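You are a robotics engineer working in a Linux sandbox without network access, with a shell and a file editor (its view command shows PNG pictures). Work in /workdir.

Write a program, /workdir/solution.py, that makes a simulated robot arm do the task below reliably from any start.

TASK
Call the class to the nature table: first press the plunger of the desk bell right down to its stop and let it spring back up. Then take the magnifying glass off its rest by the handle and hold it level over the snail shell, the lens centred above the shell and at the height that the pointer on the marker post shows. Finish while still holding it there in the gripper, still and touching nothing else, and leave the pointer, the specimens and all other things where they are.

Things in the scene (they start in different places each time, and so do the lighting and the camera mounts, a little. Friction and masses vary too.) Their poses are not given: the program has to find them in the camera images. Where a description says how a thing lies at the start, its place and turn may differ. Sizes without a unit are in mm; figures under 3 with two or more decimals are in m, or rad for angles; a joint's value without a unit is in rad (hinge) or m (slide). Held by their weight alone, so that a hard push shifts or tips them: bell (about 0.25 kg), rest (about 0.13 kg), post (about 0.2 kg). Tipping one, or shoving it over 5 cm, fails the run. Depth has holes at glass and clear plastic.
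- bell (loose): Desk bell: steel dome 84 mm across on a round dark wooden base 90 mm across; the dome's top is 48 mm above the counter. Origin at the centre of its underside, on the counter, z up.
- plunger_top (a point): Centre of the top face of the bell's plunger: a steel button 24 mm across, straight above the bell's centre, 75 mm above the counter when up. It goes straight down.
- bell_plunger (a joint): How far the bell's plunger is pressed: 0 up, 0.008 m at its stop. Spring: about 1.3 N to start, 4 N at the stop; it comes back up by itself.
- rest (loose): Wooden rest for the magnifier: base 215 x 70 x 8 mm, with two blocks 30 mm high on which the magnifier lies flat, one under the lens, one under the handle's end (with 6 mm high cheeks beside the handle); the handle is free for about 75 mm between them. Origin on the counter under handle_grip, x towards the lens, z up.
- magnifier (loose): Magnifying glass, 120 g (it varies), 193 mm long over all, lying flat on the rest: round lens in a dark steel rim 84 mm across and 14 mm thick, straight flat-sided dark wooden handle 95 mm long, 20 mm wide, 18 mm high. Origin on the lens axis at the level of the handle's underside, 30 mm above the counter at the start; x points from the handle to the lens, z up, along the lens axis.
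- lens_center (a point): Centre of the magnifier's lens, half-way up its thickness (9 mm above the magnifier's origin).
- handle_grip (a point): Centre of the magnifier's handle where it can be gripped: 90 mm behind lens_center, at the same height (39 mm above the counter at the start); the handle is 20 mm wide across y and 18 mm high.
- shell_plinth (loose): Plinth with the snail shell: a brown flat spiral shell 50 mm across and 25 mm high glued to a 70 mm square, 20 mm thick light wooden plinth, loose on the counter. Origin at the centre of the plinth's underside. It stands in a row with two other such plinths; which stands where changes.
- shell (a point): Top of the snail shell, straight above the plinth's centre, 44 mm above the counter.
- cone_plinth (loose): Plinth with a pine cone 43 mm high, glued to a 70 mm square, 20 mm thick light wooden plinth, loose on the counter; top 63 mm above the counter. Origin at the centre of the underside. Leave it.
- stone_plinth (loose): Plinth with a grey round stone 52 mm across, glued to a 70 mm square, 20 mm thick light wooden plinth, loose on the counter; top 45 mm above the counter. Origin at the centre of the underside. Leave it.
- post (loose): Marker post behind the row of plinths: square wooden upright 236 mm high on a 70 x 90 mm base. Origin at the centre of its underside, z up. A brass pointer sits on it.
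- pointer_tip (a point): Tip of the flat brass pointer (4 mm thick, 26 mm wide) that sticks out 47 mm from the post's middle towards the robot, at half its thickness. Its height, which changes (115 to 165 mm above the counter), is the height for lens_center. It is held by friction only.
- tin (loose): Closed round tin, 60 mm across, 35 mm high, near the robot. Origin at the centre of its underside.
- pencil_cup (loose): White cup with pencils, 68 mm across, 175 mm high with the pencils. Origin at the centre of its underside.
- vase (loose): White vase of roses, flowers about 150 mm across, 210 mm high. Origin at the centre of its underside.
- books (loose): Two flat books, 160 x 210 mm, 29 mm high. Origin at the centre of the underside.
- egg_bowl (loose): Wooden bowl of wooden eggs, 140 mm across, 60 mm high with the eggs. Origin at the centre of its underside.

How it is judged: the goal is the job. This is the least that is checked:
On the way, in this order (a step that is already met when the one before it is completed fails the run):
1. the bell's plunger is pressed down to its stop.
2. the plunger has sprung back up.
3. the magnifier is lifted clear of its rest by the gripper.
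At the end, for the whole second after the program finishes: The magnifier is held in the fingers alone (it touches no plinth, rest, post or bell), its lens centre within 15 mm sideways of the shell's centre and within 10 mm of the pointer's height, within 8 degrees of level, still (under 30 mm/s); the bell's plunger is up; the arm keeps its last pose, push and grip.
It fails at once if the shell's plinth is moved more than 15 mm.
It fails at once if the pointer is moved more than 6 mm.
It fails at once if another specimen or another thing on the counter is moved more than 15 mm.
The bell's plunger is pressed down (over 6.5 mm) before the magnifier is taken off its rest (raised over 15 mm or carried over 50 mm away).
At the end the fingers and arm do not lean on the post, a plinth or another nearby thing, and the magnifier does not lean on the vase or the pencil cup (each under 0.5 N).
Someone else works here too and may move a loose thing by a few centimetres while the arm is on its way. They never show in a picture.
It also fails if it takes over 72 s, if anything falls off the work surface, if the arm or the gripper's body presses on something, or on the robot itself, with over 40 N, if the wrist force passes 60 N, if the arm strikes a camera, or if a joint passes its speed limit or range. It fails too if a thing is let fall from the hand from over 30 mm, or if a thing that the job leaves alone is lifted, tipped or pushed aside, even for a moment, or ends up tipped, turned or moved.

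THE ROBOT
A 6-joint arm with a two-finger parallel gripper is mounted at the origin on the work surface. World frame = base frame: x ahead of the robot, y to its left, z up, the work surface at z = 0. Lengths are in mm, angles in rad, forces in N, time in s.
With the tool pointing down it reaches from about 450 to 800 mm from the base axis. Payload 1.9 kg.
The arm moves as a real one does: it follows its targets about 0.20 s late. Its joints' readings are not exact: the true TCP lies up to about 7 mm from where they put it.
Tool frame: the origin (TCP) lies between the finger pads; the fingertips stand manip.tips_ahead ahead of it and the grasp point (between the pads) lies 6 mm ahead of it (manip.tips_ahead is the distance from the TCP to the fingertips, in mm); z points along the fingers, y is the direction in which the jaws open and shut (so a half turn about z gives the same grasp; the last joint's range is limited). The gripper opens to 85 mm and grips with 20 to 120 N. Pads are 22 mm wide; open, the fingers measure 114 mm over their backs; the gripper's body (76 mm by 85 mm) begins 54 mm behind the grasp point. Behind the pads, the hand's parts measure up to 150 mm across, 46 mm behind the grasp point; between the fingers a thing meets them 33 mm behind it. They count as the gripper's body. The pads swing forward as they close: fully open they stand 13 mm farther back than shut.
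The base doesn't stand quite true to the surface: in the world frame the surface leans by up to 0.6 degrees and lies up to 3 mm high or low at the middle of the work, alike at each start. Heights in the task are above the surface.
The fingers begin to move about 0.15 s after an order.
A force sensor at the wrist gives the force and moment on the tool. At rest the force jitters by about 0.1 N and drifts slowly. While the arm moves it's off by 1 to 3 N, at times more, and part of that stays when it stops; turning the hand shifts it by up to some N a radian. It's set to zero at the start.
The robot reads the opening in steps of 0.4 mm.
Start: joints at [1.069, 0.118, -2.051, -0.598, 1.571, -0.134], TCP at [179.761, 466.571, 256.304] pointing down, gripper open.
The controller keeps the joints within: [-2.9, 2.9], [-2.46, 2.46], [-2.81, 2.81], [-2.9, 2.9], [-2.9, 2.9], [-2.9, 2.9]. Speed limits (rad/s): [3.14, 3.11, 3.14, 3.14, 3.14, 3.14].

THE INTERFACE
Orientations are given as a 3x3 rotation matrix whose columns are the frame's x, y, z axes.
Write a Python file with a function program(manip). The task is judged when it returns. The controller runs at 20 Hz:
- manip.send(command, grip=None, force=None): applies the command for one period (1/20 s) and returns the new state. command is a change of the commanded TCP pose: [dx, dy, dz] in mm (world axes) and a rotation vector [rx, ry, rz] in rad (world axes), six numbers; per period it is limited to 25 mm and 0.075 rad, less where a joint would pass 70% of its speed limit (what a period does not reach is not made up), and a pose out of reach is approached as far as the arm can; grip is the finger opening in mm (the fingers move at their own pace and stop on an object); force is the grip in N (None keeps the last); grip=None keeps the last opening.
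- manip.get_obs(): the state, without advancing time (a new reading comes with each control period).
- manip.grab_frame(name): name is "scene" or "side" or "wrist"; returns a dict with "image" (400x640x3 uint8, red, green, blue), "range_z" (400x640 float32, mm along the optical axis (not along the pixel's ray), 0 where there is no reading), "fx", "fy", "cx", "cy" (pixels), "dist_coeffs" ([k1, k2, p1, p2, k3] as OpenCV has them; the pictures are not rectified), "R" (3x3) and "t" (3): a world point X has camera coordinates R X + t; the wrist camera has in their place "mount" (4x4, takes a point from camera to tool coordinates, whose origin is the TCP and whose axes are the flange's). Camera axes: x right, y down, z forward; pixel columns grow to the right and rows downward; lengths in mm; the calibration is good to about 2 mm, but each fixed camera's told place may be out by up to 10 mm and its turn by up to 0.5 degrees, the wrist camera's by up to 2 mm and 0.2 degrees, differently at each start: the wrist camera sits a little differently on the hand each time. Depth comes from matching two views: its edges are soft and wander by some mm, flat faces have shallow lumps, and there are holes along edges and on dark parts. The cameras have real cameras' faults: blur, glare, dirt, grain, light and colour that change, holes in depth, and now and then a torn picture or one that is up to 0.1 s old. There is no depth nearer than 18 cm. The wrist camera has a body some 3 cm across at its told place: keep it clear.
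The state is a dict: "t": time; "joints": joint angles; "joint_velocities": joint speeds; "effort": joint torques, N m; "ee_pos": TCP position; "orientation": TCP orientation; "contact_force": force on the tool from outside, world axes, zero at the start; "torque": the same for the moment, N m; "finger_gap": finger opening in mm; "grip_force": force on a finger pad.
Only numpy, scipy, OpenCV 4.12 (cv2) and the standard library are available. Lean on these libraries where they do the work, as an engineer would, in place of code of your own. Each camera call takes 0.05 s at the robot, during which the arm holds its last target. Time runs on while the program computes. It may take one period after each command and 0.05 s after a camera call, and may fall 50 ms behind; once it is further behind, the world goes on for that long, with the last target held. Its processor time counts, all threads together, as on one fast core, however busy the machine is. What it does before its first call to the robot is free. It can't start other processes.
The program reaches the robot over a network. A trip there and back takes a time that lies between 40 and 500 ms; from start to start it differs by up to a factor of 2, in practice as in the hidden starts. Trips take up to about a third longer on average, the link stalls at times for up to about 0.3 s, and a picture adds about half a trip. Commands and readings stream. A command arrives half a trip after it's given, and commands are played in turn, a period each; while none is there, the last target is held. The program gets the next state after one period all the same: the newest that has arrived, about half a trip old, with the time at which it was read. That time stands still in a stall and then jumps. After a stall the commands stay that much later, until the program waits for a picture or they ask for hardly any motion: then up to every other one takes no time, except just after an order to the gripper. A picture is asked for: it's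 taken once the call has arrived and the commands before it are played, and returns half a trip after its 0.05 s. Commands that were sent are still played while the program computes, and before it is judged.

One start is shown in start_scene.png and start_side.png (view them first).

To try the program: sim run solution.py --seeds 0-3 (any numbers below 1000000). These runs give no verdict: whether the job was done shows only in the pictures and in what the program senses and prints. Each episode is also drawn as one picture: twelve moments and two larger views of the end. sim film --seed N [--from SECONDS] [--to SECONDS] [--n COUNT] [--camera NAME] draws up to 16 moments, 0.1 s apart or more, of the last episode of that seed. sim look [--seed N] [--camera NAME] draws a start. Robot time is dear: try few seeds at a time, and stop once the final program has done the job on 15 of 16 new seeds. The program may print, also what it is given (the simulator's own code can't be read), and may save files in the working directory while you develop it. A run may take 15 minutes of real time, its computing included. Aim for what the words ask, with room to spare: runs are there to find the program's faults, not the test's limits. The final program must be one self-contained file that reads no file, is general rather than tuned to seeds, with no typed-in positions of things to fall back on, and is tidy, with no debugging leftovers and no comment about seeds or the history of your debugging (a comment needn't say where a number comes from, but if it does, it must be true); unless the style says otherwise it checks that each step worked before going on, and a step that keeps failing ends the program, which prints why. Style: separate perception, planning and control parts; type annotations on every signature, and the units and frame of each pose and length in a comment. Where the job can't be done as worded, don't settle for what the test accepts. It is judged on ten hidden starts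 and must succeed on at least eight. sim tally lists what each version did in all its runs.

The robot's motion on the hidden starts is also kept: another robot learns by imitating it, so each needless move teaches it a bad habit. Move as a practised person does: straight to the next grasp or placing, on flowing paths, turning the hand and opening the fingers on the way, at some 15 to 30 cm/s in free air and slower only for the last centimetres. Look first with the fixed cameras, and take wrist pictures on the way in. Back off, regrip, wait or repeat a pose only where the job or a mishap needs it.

View /workdir/start_scene.png

View /workdir/start_side.png

```bash
cd /workdir; ls -la; sim --help; sim run --help; sim look --help; sim film --help; nproc; python3 -V
```

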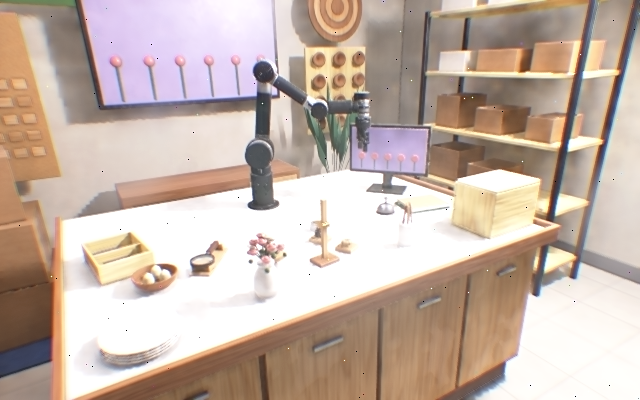

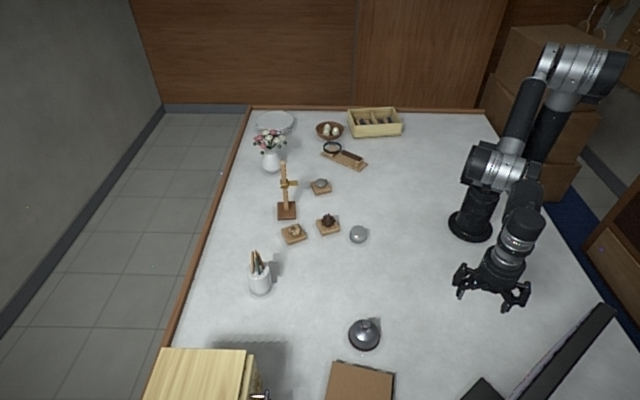

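```text
total 592
drwxr-xr-x  3 agent agent   4096 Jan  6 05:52 .
drwxr-xr-x 23 root  root    4096 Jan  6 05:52 ..
drwxr-xr-x  2 agent agent   4096 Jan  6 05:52 pics
-rw-r--r--  1 agent agent 284702 Jan  1  1970 start_scene.png
-rw-r--r--  1 agent agent 306902 Jan  1  1970 start_side.png
usage: sim [-h] {run,look,film,tally} ...

positional arguments:
  {run,look,film,tally}

options:
  -h, --help            show this help message and exit
usage: sim run [-h] [--seeds SEEDS] [--film] program

positional arguments:
  program

options:
  -h, --help     show this help message and exit
  --seeds SEEDS
  --film
usage: sim look [-h] [--seed SEED] [--camera CAMERA]

options:
  -h, --help       show this help message and exit
  --seed SEED
  --camera CAMERA
usage: sim film [-h] [--seed SEED] [--from START] [--to STOP] [--n N]
                [--camera CAMERA]

options:
  -h, --help       show this help message and exit
  --seed SEED
  --from START
  --to STOP
  --n N
  --camera CAMERA
4
Python 3.13.15
```

```bash
cd /workdir; mkdir -p data; cat > cap.py <<'E'
import numpy as np, pickle, time, os
def program(manip):
    o=manip.get_obs(); print(o)
    d={}
    for n in ("side","scene","wrist"):
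        d[n]=manip.grab_frame(n); print(n, manip.get_obs()['t'], {k:v for k,v in d[n].items() if k not in('image','range_z')})
    d['side2']=manip.grab_frame('side')
    d['obs']=o
    i=0
    while os.path.exists(f'data/cap{i}.pkl'): i+=1
    pickle.dump(d,open(f'data/cap{i}.pkl','wb'))
    print(i,[a for a in dir(manip) if a[0]!='_'], manip.tips_ahead)
E
sim run cap.py --seeds 0-5; ls pics data; python3 -c "import matplotlib"
```

```text
seed 0: ran (2.13 s)
  peaks (forces smoothed over 0.04 s; joint_speed as a share of its limit): {'wrist_N': 0.02, 'joint_speed': 0.0}
  printed:
    {'t': 0.0, 'joints': array([ 1.06898504,  0.11819631, -2.05136535, -0.59755648,  1.57079736,
           -0.13402172]), 'joint_velocities': array([ 0.00067632, -0.00044868, -0.00177153, -0.00021956, -0.0008431 ,
           -0.00012192]), 'effort': array([ 1.84990450e-01, -2.49722325e+01,  1.84522662e+01, -4.43527031e+00,
            2.82521031e-03,  1.40152525e-02]), 'ee_pos': array([179.66274535, 466.37453357, 255.79536171]), 'orientation': array([[ 3.59553361e-01,  9.33124344e-01, -5.82383666e-04],
           [ 9.33123757e-01, -3.59553796e-01, -1.05931768e-03],
           [-1.19787337e-03, -1.62554804e-04, -9.99999269e-01]]), 'contact_force': array([0., 0., 0.]), 'torque': array([-5.89704563e-05, -8.29733160e-04,  5.01914218e-04]), 'grip_force': 0.0, 'finger_gap': 85.54}
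    side 0.15 {'fx': 354.7666666666667, 'fy': 354.7666666666667, 'cx': 319.5, 'cy': 199.5, 'dist_coeffs': array([-0.05,  0.06,  0.  ,  0.  ,  0.  ]), 'R': array([[-0.99770582, -0.06656308,  0.01234707],
           [-0.05344971,  0.66257021, -0.74709026],
           [ 0.04154783, -0.74603624, -0.66460793]]), 't': array([ 565.54490781,  102.96958764, 1275.75703496])}
    scene 0.35 {'fx': 409.2, 'fy': 409.2, 'cx': 322.6, 'cy': 213.4, 'dist_coeffs': array([0.0384, 0.    , 0.    , 0.    , 0.    ]), 'R': array([[ 0.52483071,  0.85120454,  0.00188828],
           [ 0.32142465, -0.19612703, -0.92640185],
           [-0.78818711,  0.48681108, -0.37653161]]), 't': array([-320.0803565 ,  -57.17404359, 2015.02417094])}
    wrist 0.5583 {'fx': 268.5133333333333, 'fy': 268.5133333333333, 'cx': 319.5, 'cy': 199.5, 'dist_coeffs': array([0., 0., 0., 0., 0.]), 'mount': array([[-3.17199737e-04, -9.64158505e-01, -2.65326734e-01,
             6.70447237e+01],
           [ 9.99999896e-01, -2.18751614e-04, -4.00594667e-04,
            -2.06751300e+00],
           [ 3.28196104e-04, -2.65326833e-01,  9.64158474e-01,
            -1.18392851e+02],
           [ 0.00000000e+00,  0.00000000e+00,  0.00000000e+00,
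             1.00000000e+00]])}
    3 ['PlanningError', 'get_obs', 'grab_frame', 'send', 'tips_ahead'] 25.0
seed 1: ran (2.06 s)
  peaks (forces smoothed over 0.04 s; joint_speed as a share of its limit): {'wrist_N': 0.02, 'joint_speed': 0.0}
  printed:
    {'t': 0.0, 'joints': array([ 1.06899514,  0.11820558, -2.05137945, -0.59756654,  1.57080022,
           -0.13399498]), 'joint_velocities': array([-0.0002017 ,  0.00017026, -0.00158426,  0.00025603,  0.00160015,
            0.00098594]), 'effort': array([  0.19258282, -25.01814351,  18.46959465,  -4.43007083,
             0.04151426,   0.03261449]), 'ee_pos': array([179.6560038 , 466.3738345 , 255.78653222]), 'orientation': array([[ 3.59568872e-01,  9.33118362e-01, -5.91274251e-04],
           [ 9.33117764e-01, -3.59569319e-01, -1.06961064e-03],
           [-1.21067740e-03, -1.67129818e-04, -9.99999253e-01]]), 'contact_force': array([0., 0., 0.]), 'torque': array([0.00961708, 0.00641102, 0.00362382]), 'grip_force': 0.0, 'finger_gap': 85.54}
    side 0.1417 {'fx': 354.7666666666667, 'fy': 354.7666666666667, 'cx': 319.5, 'cy': 199.5, 'dist_coeffs': array([-0.05,  0.06,  0.  ,  0.  ,  0.  ]), 'R': array([[-0.99924989, -0.03255544, -0.02097133],
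           [-0.00615542,  0.66818057, -0.74397368],
           [ 0.03823303, -0.74328654, -0.66787975]]), 't': array([ 565.94412181,   72.12336339, 1298.26008482])}
    scene 0.3333 {'fx': 409.2, 'fy': 409.2, 'cx': 322.6, 'cy': 213.4, 'dist_coeffs': array([0.0384, 0.    , 0.    , 0.    , 0.    ]), 'R': array([[ 0.53428147,  0.84527257,  0.00758872],
           [ 0.307105  , -0.18573581, -0.93337491],
           [-0.78754672,  0.50101545, -0.35882264]]), 't': array([-329.9961295 ,  -63.86839182, 2010.6187615 ])}
    wrist 0.5333 {'fx': 268.5133333333333, 'fy': 268.5133333333333, 'cx': 319.5, 'cy': 199.5, 'dist_coeffs': array([0., 0., 0., 0., 0.]), 'mount': array([[-3.17199737e-04, -9.64158505e-01, -2.65326734e-01,
             6.70445312e+01],
           [ 9.99999896e-01, -2.18751614e-04, -4.00594667e-04,
            -2.06593547e+00],
           [ 3.28196104e-04, -2.65326833e-01,  9.64158474e-01,
            -1.18391224e+02],
           [ 0.00000000e+00,  0.00000000e+00,  0.00000000e+00,
             1.00000000e+00]])}
    2 ['PlanningError', 'get_obs', 'grab_frame', 'send', 'tips_ahead'] 25.0
seed 2: ran (2.0 s)
  peaks (forces smoothed over 0.04 s; joint_speed as a share of its limit): {'wrist_N': 0.02, 'joint_speed': 0.0}
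  printed:
    {'t': 0.0, 'joints': array([ 1.06900875,  0.11820592, -2.05137294, -0.59755742,  1.57078922,
           -0.13398687]), 'joint_velocities': array([-0.00036003, -0.00062247,  0.00030738,  0.00076698,  0.00098493,
           -0.00105553]), 'effort': array([ 1.85116225e-01, -2.50490054e+01,  1.84508980e+01, -4.43596828e+00,
            6.00210038e-03, -2.52093638e-02]), 'ee_pos': array([179.65183212, 466.37570222, 255.78736015]), 'orientation': array([[ 3.59563740e-01,  9.33120344e-01, -5.83042525e-04],
           [ 9.33119735e-01, -3.59564178e-01, -1.07750777e-03],
           [-1.21508563e-03, -1.56615763e-04, -9.99999250e-01]]), 'contact_force': array([0., 0., 0.]), 'torque': array([-0.00014763,  0.00139715,  0.00105358]), 'grip_force': 0.0, 'finger_gap': 85.54}
    side 0.1333 {'fx': 354.7666666666667, 'fy': 354.7666666666667, 'cx': 319.5, 'cy': 199.5, 'dist_coeffs': array([-0.05,  0.06,  0.  ,  0.  ,  0.  ]), 'R': array([[-0.9971767 , -0.07483439, -0.00619998],
           [-0.04565358,  0.66974581, -0.74118574],
           [ 0.05961859, -0.7388101 , -0.67127138]]), 't': array([ 588.5091669 ,  100.52254128, 1306.24992694])}
    scene 0.3083 {'fx': 409.2, 'fy': 409.2, 'cx': 322.6, 'cy': 213.4, 'dist_coeffs': array([0.0384, 0.    , 0.    , 0.    , 0.    ]), 'R': array([[ 0.51950897,  0.85414444, -0.02340298],
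           [ 0.30931881, -0.21352465, -0.92667637],
           [-0.79651259,  0.4741777 , -0.37513091]]), 't': array([-308.39550774,  -68.48056159, 2022.98173674])}
    wrist 0.4833 {'fx': 268.5133333333333, 'fy': 268.5133333333333, 'cx': 319.5, 'cy': 199.5, 'dist_coeffs': array([0., 0., 0., 0., 0.]), 'mount': array([[-3.17199737e-04, -9.64158505e-01, -2.65326734e-01,
             6.70471429e+01],
           [ 9.99999896e-01, -2.18751614e-04, -4.00594667e-04,
            -2.06335506e+00],
           [ 3.28196104e-04, -2.65326833e-01,  9.64158474e-01,
            -1.18389665e+02],
           [ 0.00000000e+00,  0.00000000e+00,  0.00000000e+00,
             1.00000000e+00]])}
    0 ['PlanningError', 'get_obs', 'grab_frame', 'send', 'tips_ahead'] 25.0
seed 3: ran (2.28 s)
  peaks (forces smoothed over 0.04 s; joint_speed as a share of its limit): {'wrist_N': 0.02, 'joint_speed': 0.0}
  printed:
    {'t': 0.0, 'joints': array([ 1.06899895,  0.1182041 , -2.05138304, -0.59755857,  1.57081382,
           -0.13400031]), 'joint_velocities': array([-5.69127855e-04,  5.80825001e-04, -3.61077710e-04,  1.01972268e-03,
           -3.52398017e-05, -7.57361562e-04]), 'effort': array([ 1.55812750e-01, -2.51008565e+01,  1.84430104e+01, -4.39668880e+00,
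            2.25236608e-02, -5.01023263e-03]), 'ee_pos': array([179.65047865, 466.37329555, 255.7839305 ]), 'orientation': array([[ 3.59560348e-01,  9.33121635e-01, -6.08053990e-04],
           [ 9.33121037e-01, -3.59560816e-01, -1.07191744e-03],
           [-1.21886174e-03, -1.81968961e-04, -9.99999241e-01]]), 'contact_force': array([0., 0., 0.]), 'torque': array([-0.00757099,  0.00118583,  0.00577156]), 'grip_force': 0.0, 'finger_gap': 85.54}
    side 0.175 {'fx': 354.7666666666667, 'fy': 354.7666666666667, 'cx': 319.5, 'cy': 199.5, 'dist_coeffs': array([-0.05,  0.06,  0.  ,  0.  ,  0.  ]), 'R': array([[-9.98140698e-01, -6.09520114e-02, -7.17988926e-06],
           [-3.89945945e-02,  6.38659965e-01, -7.68500404e-01],
           [ 4.68462309e-02, -7.67071249e-01, -6.39849302e-01]]), 't': array([ 553.10828839,  120.38969441, 1293.31381641])}
    scene 0.4167 {'fx': 409.2, 'fy': 409.2, 'cx': 322.6, 'cy': 213.4, 'dist_coeffs': array([0.0384, 0.    , 0.    , 0.    , 0.    ]), 'R': array([[ 0.51982192,  0.85421508, -0.010088  ],
           [ 0.32042094, -0.20590768, -0.92462557],
           [-0.7919063 ,  0.47740824, -0.38074372]]), 't': array([-305.91343532,  -85.98216391, 2028.86464273])}
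    wrist 0.6667 {'fx': 268.5133333333333, 'fy': 268.5133333333333, 'cx': 319.5, 'cy': 199.5, 'dist_coeffs': array([0., 0., 0., 0., 0.]), 'mount': array([[-3.17199737e-04, -9.64158505e-01, -2.65326734e-01,
             6.70451551e+01],
           [ 9.99999896e-01, -2.18751614e-04, -4.00594667e-04,
            -2.06627137e+00],
           [ 3.28196104e-04, -2.65326833e-01,  9.64158474e-01,
            -1.18391793e+02],
           [ 0.00000000e+00,  0.00000000e+00,  0.00000000e+00,
             1.00000000e+00]])}
    1 ['PlanningError', 'get_obs', 'grab_frame', 'send', 'tips_ahead'] 25.0
seed 4: ran (2.24 s)
  peaks (forces smoothed over 0.04 s; joint_speed as a share of its limit): {'wrist_N': 0.02, 'joint_speed': 0.0}
  printed:
    {'t': 0.0, 'joints': array([ 1.06899753,  0.118206  , -2.0513758 , -0.59755046,  1.57080233,
           -0.13400099]), 'joint_velocities': array([-9.73620537e-05,  2.47098578e-04, -8.61174137e-04, -2.57875706e-04,
           -3.70436270e-04,  1.80102463e-04]), 'effort': array([ 1.79010344e-01, -2.50761706e+01,  1.84428535e+01, -4.42208404e+00,
           -2.53091403e-02, -1.91484702e-02]), 'ee_pos': array([179.65362224, 466.37281735, 255.78454153]), 'orientation': array([[ 3.59561028e-01,  9.33121379e-01, -5.99304174e-04],
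           [ 9.33120770e-01, -3.59561486e-01, -1.07986852e-03],
           [-1.22313510e-03, -1.70944537e-04, -9.99999237e-01]]), 'contact_force': array([0., 0., 0.]), 'torque': array([ 0.00134304, -0.00251192,  0.01175457]), 'grip_force': 0.0, 'finger_gap': 85.54}
    side 0.1667 {'fx': 354.7666666666667, 'fy': 354.7666666666667, 'cx': 319.5, 'cy': 199.5, 'dist_coeffs': array([-0.05,  0.06,  0.  ,  0.  ,  0.  ]), 'R': array([[-9.99877749e-01, -1.56131919e-02,  8.45637592e-04],
           [-1.11844724e-02,  6.76371196e-01, -7.36476010e-01],
           [ 1.09267764e-02, -7.36395433e-01, -6.76463134e-01]]), 't': array([ 544.97020236,   90.48398824, 1302.9716027 ])}
    scene 0.4083 {'fx': 409.2, 'fy': 409.2, 'cx': 322.6, 'cy': 213.4, 'dist_coeffs': array([0.0384, 0.    , 0.    , 0.    , 0.    ]), 'R': array([[ 0.51693988,  0.85588722, -0.01517317],
           [ 0.30252597, -0.19924401, -0.93208361],
           [-0.80078162,  0.47724091, -0.36192528]]), 't': array([-314.94560495,  -35.62374997, 2019.0038119 ])}
    wrist 0.65 {'fx': 268.5133333333333, 'fy': 268.5133333333333, 'cx': 319.5, 'cy': 199.5, 'dist_coeffs': array([0., 0., 0., 0., 0.]), 'mount': array([[-3.17199737e-04, -9.64158505e-01, -2.65326734e-01,
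             6.70437286e+01],
           [ 9.99999896e-01, -2.18751614e-04, -4.00594667e-04,
            -2.06612978e+00],
           [ 3.28196104e-04, -2.65326833e-01,  9.64158474e-01,
            -1.18391108e+02],
           [ 0.00000000e+00,  0.00000000e+00,  0.00000000e+00,
             1.00000000e+00]])}
    5 ['PlanningError', 'get_obs', 'grab_frame', 'send', 'tips_ahead'] 25.0
seed 5: ran (2.01 s)
  peaks (forces smoothed over 0.04 s; joint_speed as a share of its limit): {'wrist_N': 0.02, 'joint_speed': 0.0}
  printed:
    {'t': 0.0, 'joints': array([ 1.06899971,  0.11819528, -2.05137843, -0.59757399,  1.57080425,
           -0.1340137 ]), 'joint_velocities': array([ 0.00038642,  0.00128644, -0.00111904, -0.00082437,  0.00060691,
           -0.00014188]), 'effort': array([ 1.82473488e-01, -2.51403394e+01,  1.84077855e+01, -4.40594693e+00,
           -3.47060523e-02,  1.63106648e-02]), 'ee_pos': array([179.65410201, 466.37673086, 255.79368205]), 'orientation': array([[ 3.59547157e-01,  9.33126732e-01, -5.85779355e-04],
           [ 9.33126155e-01, -3.59547595e-01, -1.05122988e-03],
           [-1.19154627e-03, -1.68639321e-04, -9.99999276e-01]]), 'contact_force': array([0., 0., 0.]), 'torque': array([-0.01131249, -0.00397873, -0.00096511]), 'grip_force': 0.0, 'finger_gap': 85.54}
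    side 0.1333 {'fx': 354.7666666666667, 'fy': 354.7666666666667, 'cx': 319.5, 'cy': 199.5, 'dist_coeffs': array([-0.05,  0.06,  0.  ,  0.  ,  0.  ]), 'R': array([[-0.99861944, -0.04472073, -0.02755492],
           [-0.00883052,  0.66003303, -0.75118468],
           [ 0.05178068, -0.74990429, -0.65951672]]), 't': array([ 563.98235307,   95.76852171, 1292.90996955])}
    scene 0.3083 {'fx': 409.2, 'fy': 409.2, 'cx': 322.6, 'cy': 213.4, 'dist_coeffs': array([0.0384, 0.    , 0.    , 0.    , 0.    ]), 'R': array([[ 0.52120999,  0.85331451,  0.01394601],
           [ 0.32095311, -0.18084633, -0.9296686 ],
           [-0.79077762,  0.48902858, -0.36813286]]), 't': array([-316.4200124 ,  -62.03991196, 2020.91157552])}
    wrist 0.4917 {'fx': 268.5133333333333, 'fy': 268.5133333333333, 'cx': 319.5, 'cy': 199.5, 'dist_coeffs': array([0., 0., 0., 0., 0.]), 'mount': array([[-3.17199737e-04, -9.64158505e-01, -2.65326734e-01,
             6.70472743e+01],
           [ 9.99999896e-01, -2.18751614e-04, -4.00594667e-04,
            -2.06434113e+00],
           [ 3.28196104e-04, -2.65326833e-01,  9.64158474e-01,
            -1.18390692e+02],
           [ 0.00000000e+00,  0.00000000e+00,  0.00000000e+00,
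             1.00000000e+00]])}
    4 ['PlanningError', 'get_obs', 'grab_frame', 'send', 'tips_ahead'] 25.0
6 run
data:
cap0.pkl
cap1.pkl
cap2.pkl
cap3.pkl
cap4.pkl
cap5.pkl

pics:
Traceback (most recent call last):
  File "<string>", line 1, in <module>
    import matplotlib
ModuleNotFoundError: No module named 'matplotlib'
```

```bash
cd /workdir; cat > viz.py <<'E'
import numpy as np, cv2, pickle
def cloud(f):
    K=np.array([[f['fx'],0,f['cx']],[0,f['fy'],f['cy']],[0,0,1]])
    u,v=np.meshgrid(np.arange(640),np.arange(400))
    n=cv2.undistortPoints(np.stack([u,v],-1).reshape(-1,1,2).astype(np.float32),K,f['dist_coeffs']).reshape(400,640,2)
    z=f['range_z']; P=np.dstack([n*z[...,None],z])
    return (P-f['t'])@f['R'], z>0
def hcol(h,ok,lo=-10,hi=100):
    c=cv2.applyColorMap((np.clip((h-lo)/(hi-lo),0,1)*255).astype(np.uint8),cv2.COLORMAP_TURBO); c[~ok]=0; return c
if __name__=='__main__':
    rows=[];rs=[]
    for i in range(6):
        d=pickle.load(open(f'data/cap{i}.pkl','rb'))
        f=d['side'];P,ok=cloud(f)
        a=f['image'][90:400,200:480,::-1]; b=hcol(P[...,2],ok)[90:400,200:480]
        rows.append(cv2.resize(np.hstack([a,b]),None,fx=1.7,fy=1.7,interpolation=cv2.INTER_NEAREST))
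        f=d['scene'];P,ok=cloud(f)
        a=f['image'][160:340,130:480,::-1]; b=hcol(P[...,2],ok)[160:340,130:480]
        rs.append(cv2.resize(np.hstack([a,b]),None,fx=1.4,fy=1.4,interpolation=cv2.INTER_NEAREST))
    cv2.imwrite('a.png',np.vstack([np.hstack(rows[i:i+2]) for i in (0,2,4)]))
    cv2.imwrite('b.png',np.vstack([np.hstack(rs[i:i+2]) for i in (0,2,4)]))
    cv2.imwrite('c.png',np.hstack([d['wrist']['image'][...,::-1],hcol(d['wrist']['range_z'],d['wrist']['range_z']>0,100,500)]))
E
python3 viz.py
```

View /workdir/a.png

View /workdir/b.png

View /workdir/c.png

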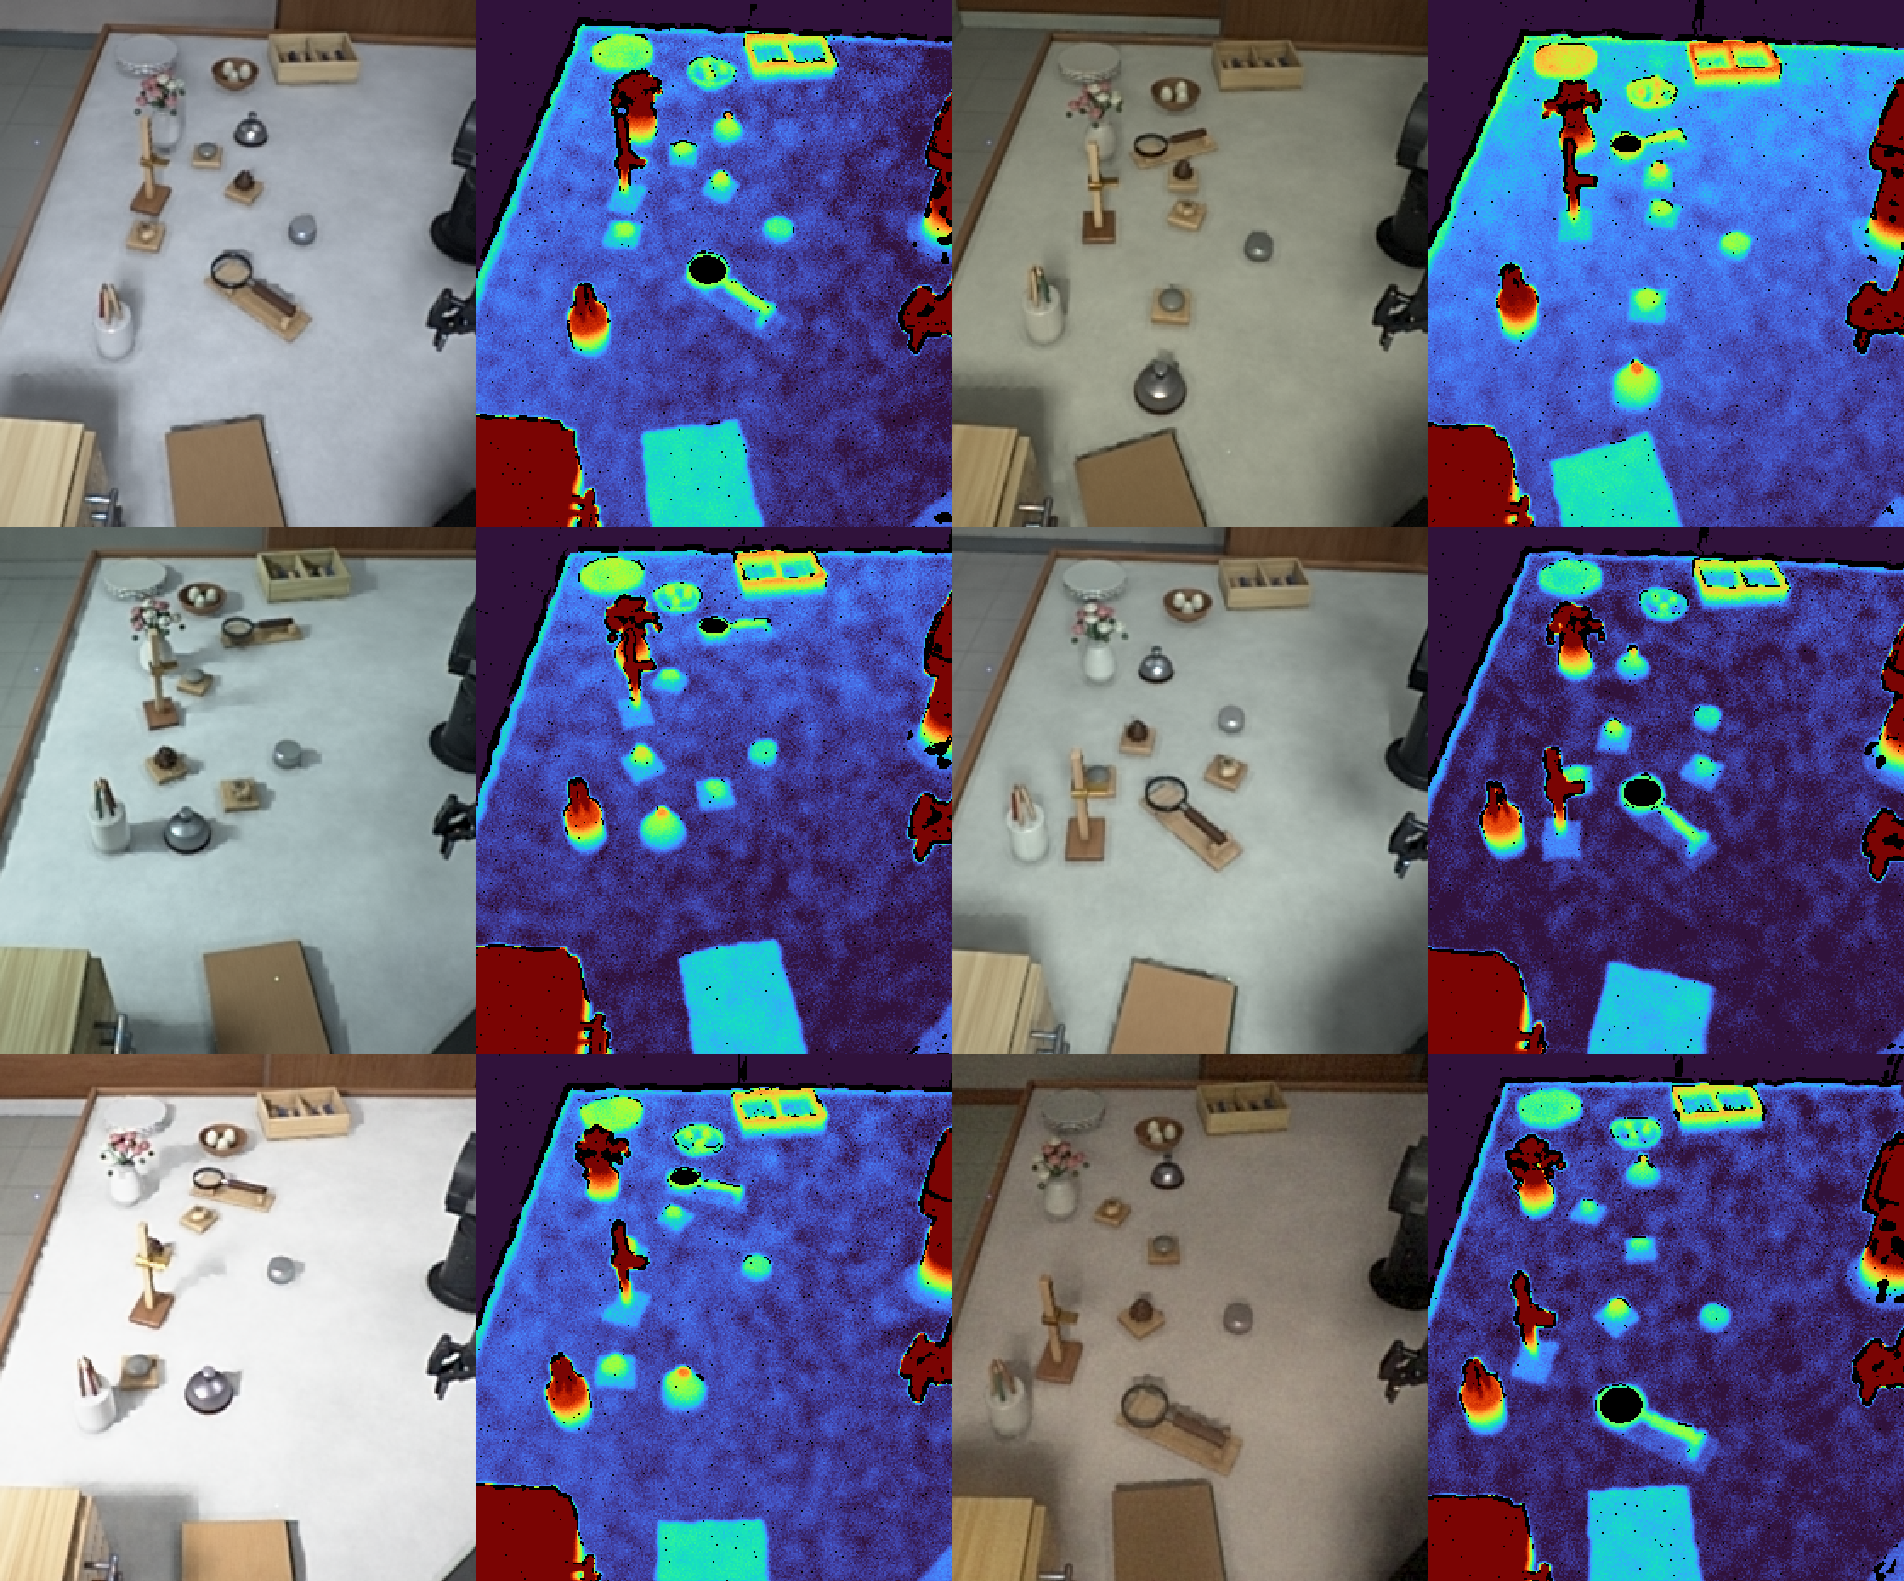

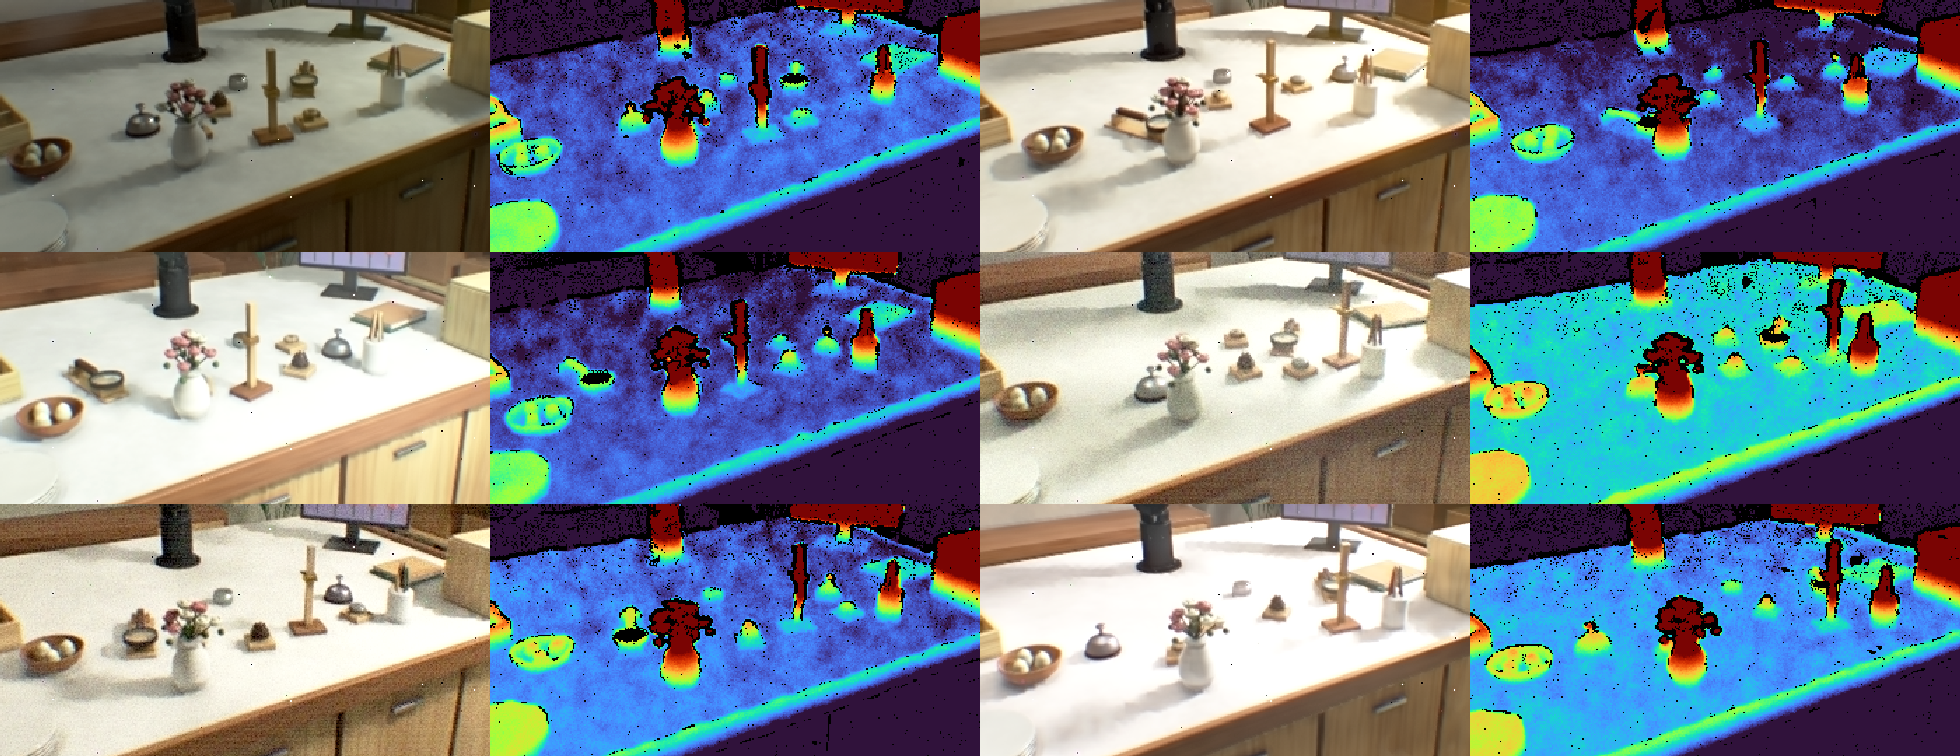

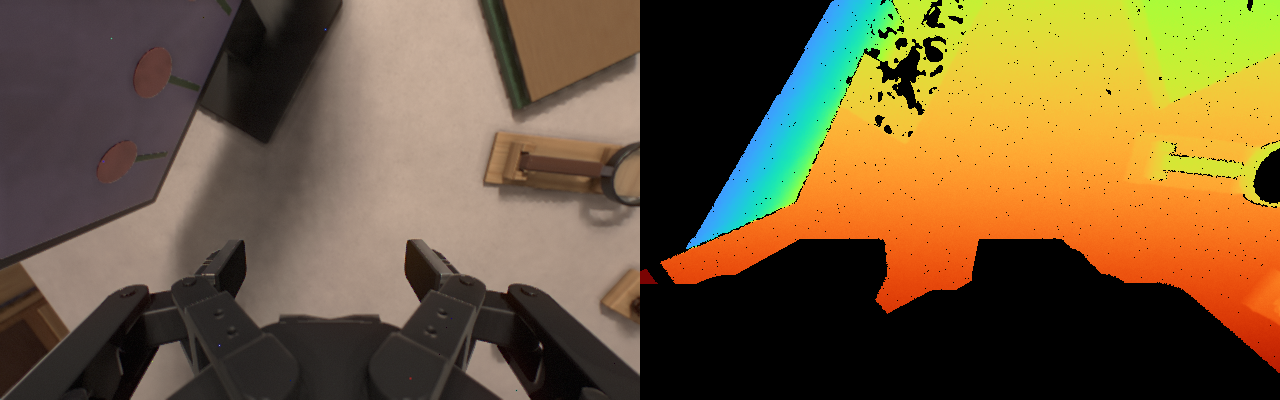

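```bash
cd /workdir; cat > top.py <<'E'
from viz import *
import sys
def level(P,ok):
    m=ok&(P[...,0]>250)&(P[...,0]<900)&(abs(P[...,1])<550)&(abs(P[...,2])<40)
    Q=P[m];A=np.c_[Q[:,:2]-[600,0],np.ones(len(Q))];w=abs(Q[:,2]-np.median(Q[:,2]))<15
    for t in(8,6,5,5):
        c=np.linalg.lstsq(A[w],Q[w,2],rcond=None)[0];r=Q[:,2]-A@c;w=abs(r)<t
    print(np.round(c*[1000,1000,1],1),r[w].std().round(1))
    P=P.copy();P[...,2]-=(P[...,0]-600)*c[0]+P[...,1]*c[1]+c[2];return P
out=[]
for i in range(6):
    d=pickle.load(open(f'data/cap{i}.pkl','rb'))
    ims=[]
    for n in('side','scene'):
        f=d[n];P,ok=cloud(f);P=level(P,ok)
        m=ok&(P[...,0]>300)&(P[...,0]<950)&(abs(P[...,1])<600)&(P[...,2]>9)
        Q=P[m];o=np.argsort(Q[:,2]);Q=Q[o];C=f['image'][m][o][:,::-1]
        im=np.zeros((325,600,3),np.uint8);hc=hcol(Q[:,2:],np.ones((len(Q),1),bool),0,240)[:,0]
        for q,c in zip(Q,hc): cv2.circle(im,(int((600-q[1])/2),int((950-q[0])/2)),1,c.tolist(),-1)
        im[25::50]//=2;im[25::50]+=40;im[:,::50]//=2;im[:,::50]+=40
        ims.append(im)
    out.append(np.hstack(ims))
cv2.imwrite('a.png',np.vstack(out))
E
python3 top.py
```

View /workdir/a.png

```text
[13.  -4.7  0.3] 2.2
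[6.  1.9 2.3] 2.4
[  8.7 -16.3   7.5] 2.2
[ 6.5 -9.5 -2.7] 2.3
[  3.3 -10.4  -2.3] 2.2
[ 7.8 -4.1 -1.9] 2.3
[-0.2 -3.7 -7.3] 2.2
[-0.1 -0.6 20.8] 2.3
[ 7.7 -3.2 -0.1] 2.2
[  3.  -11.3   4.2] 2.3
[ 2.1 -3.3 -5.7] 2.2
[ 0.6 -7.6 12.2] 2.3
```

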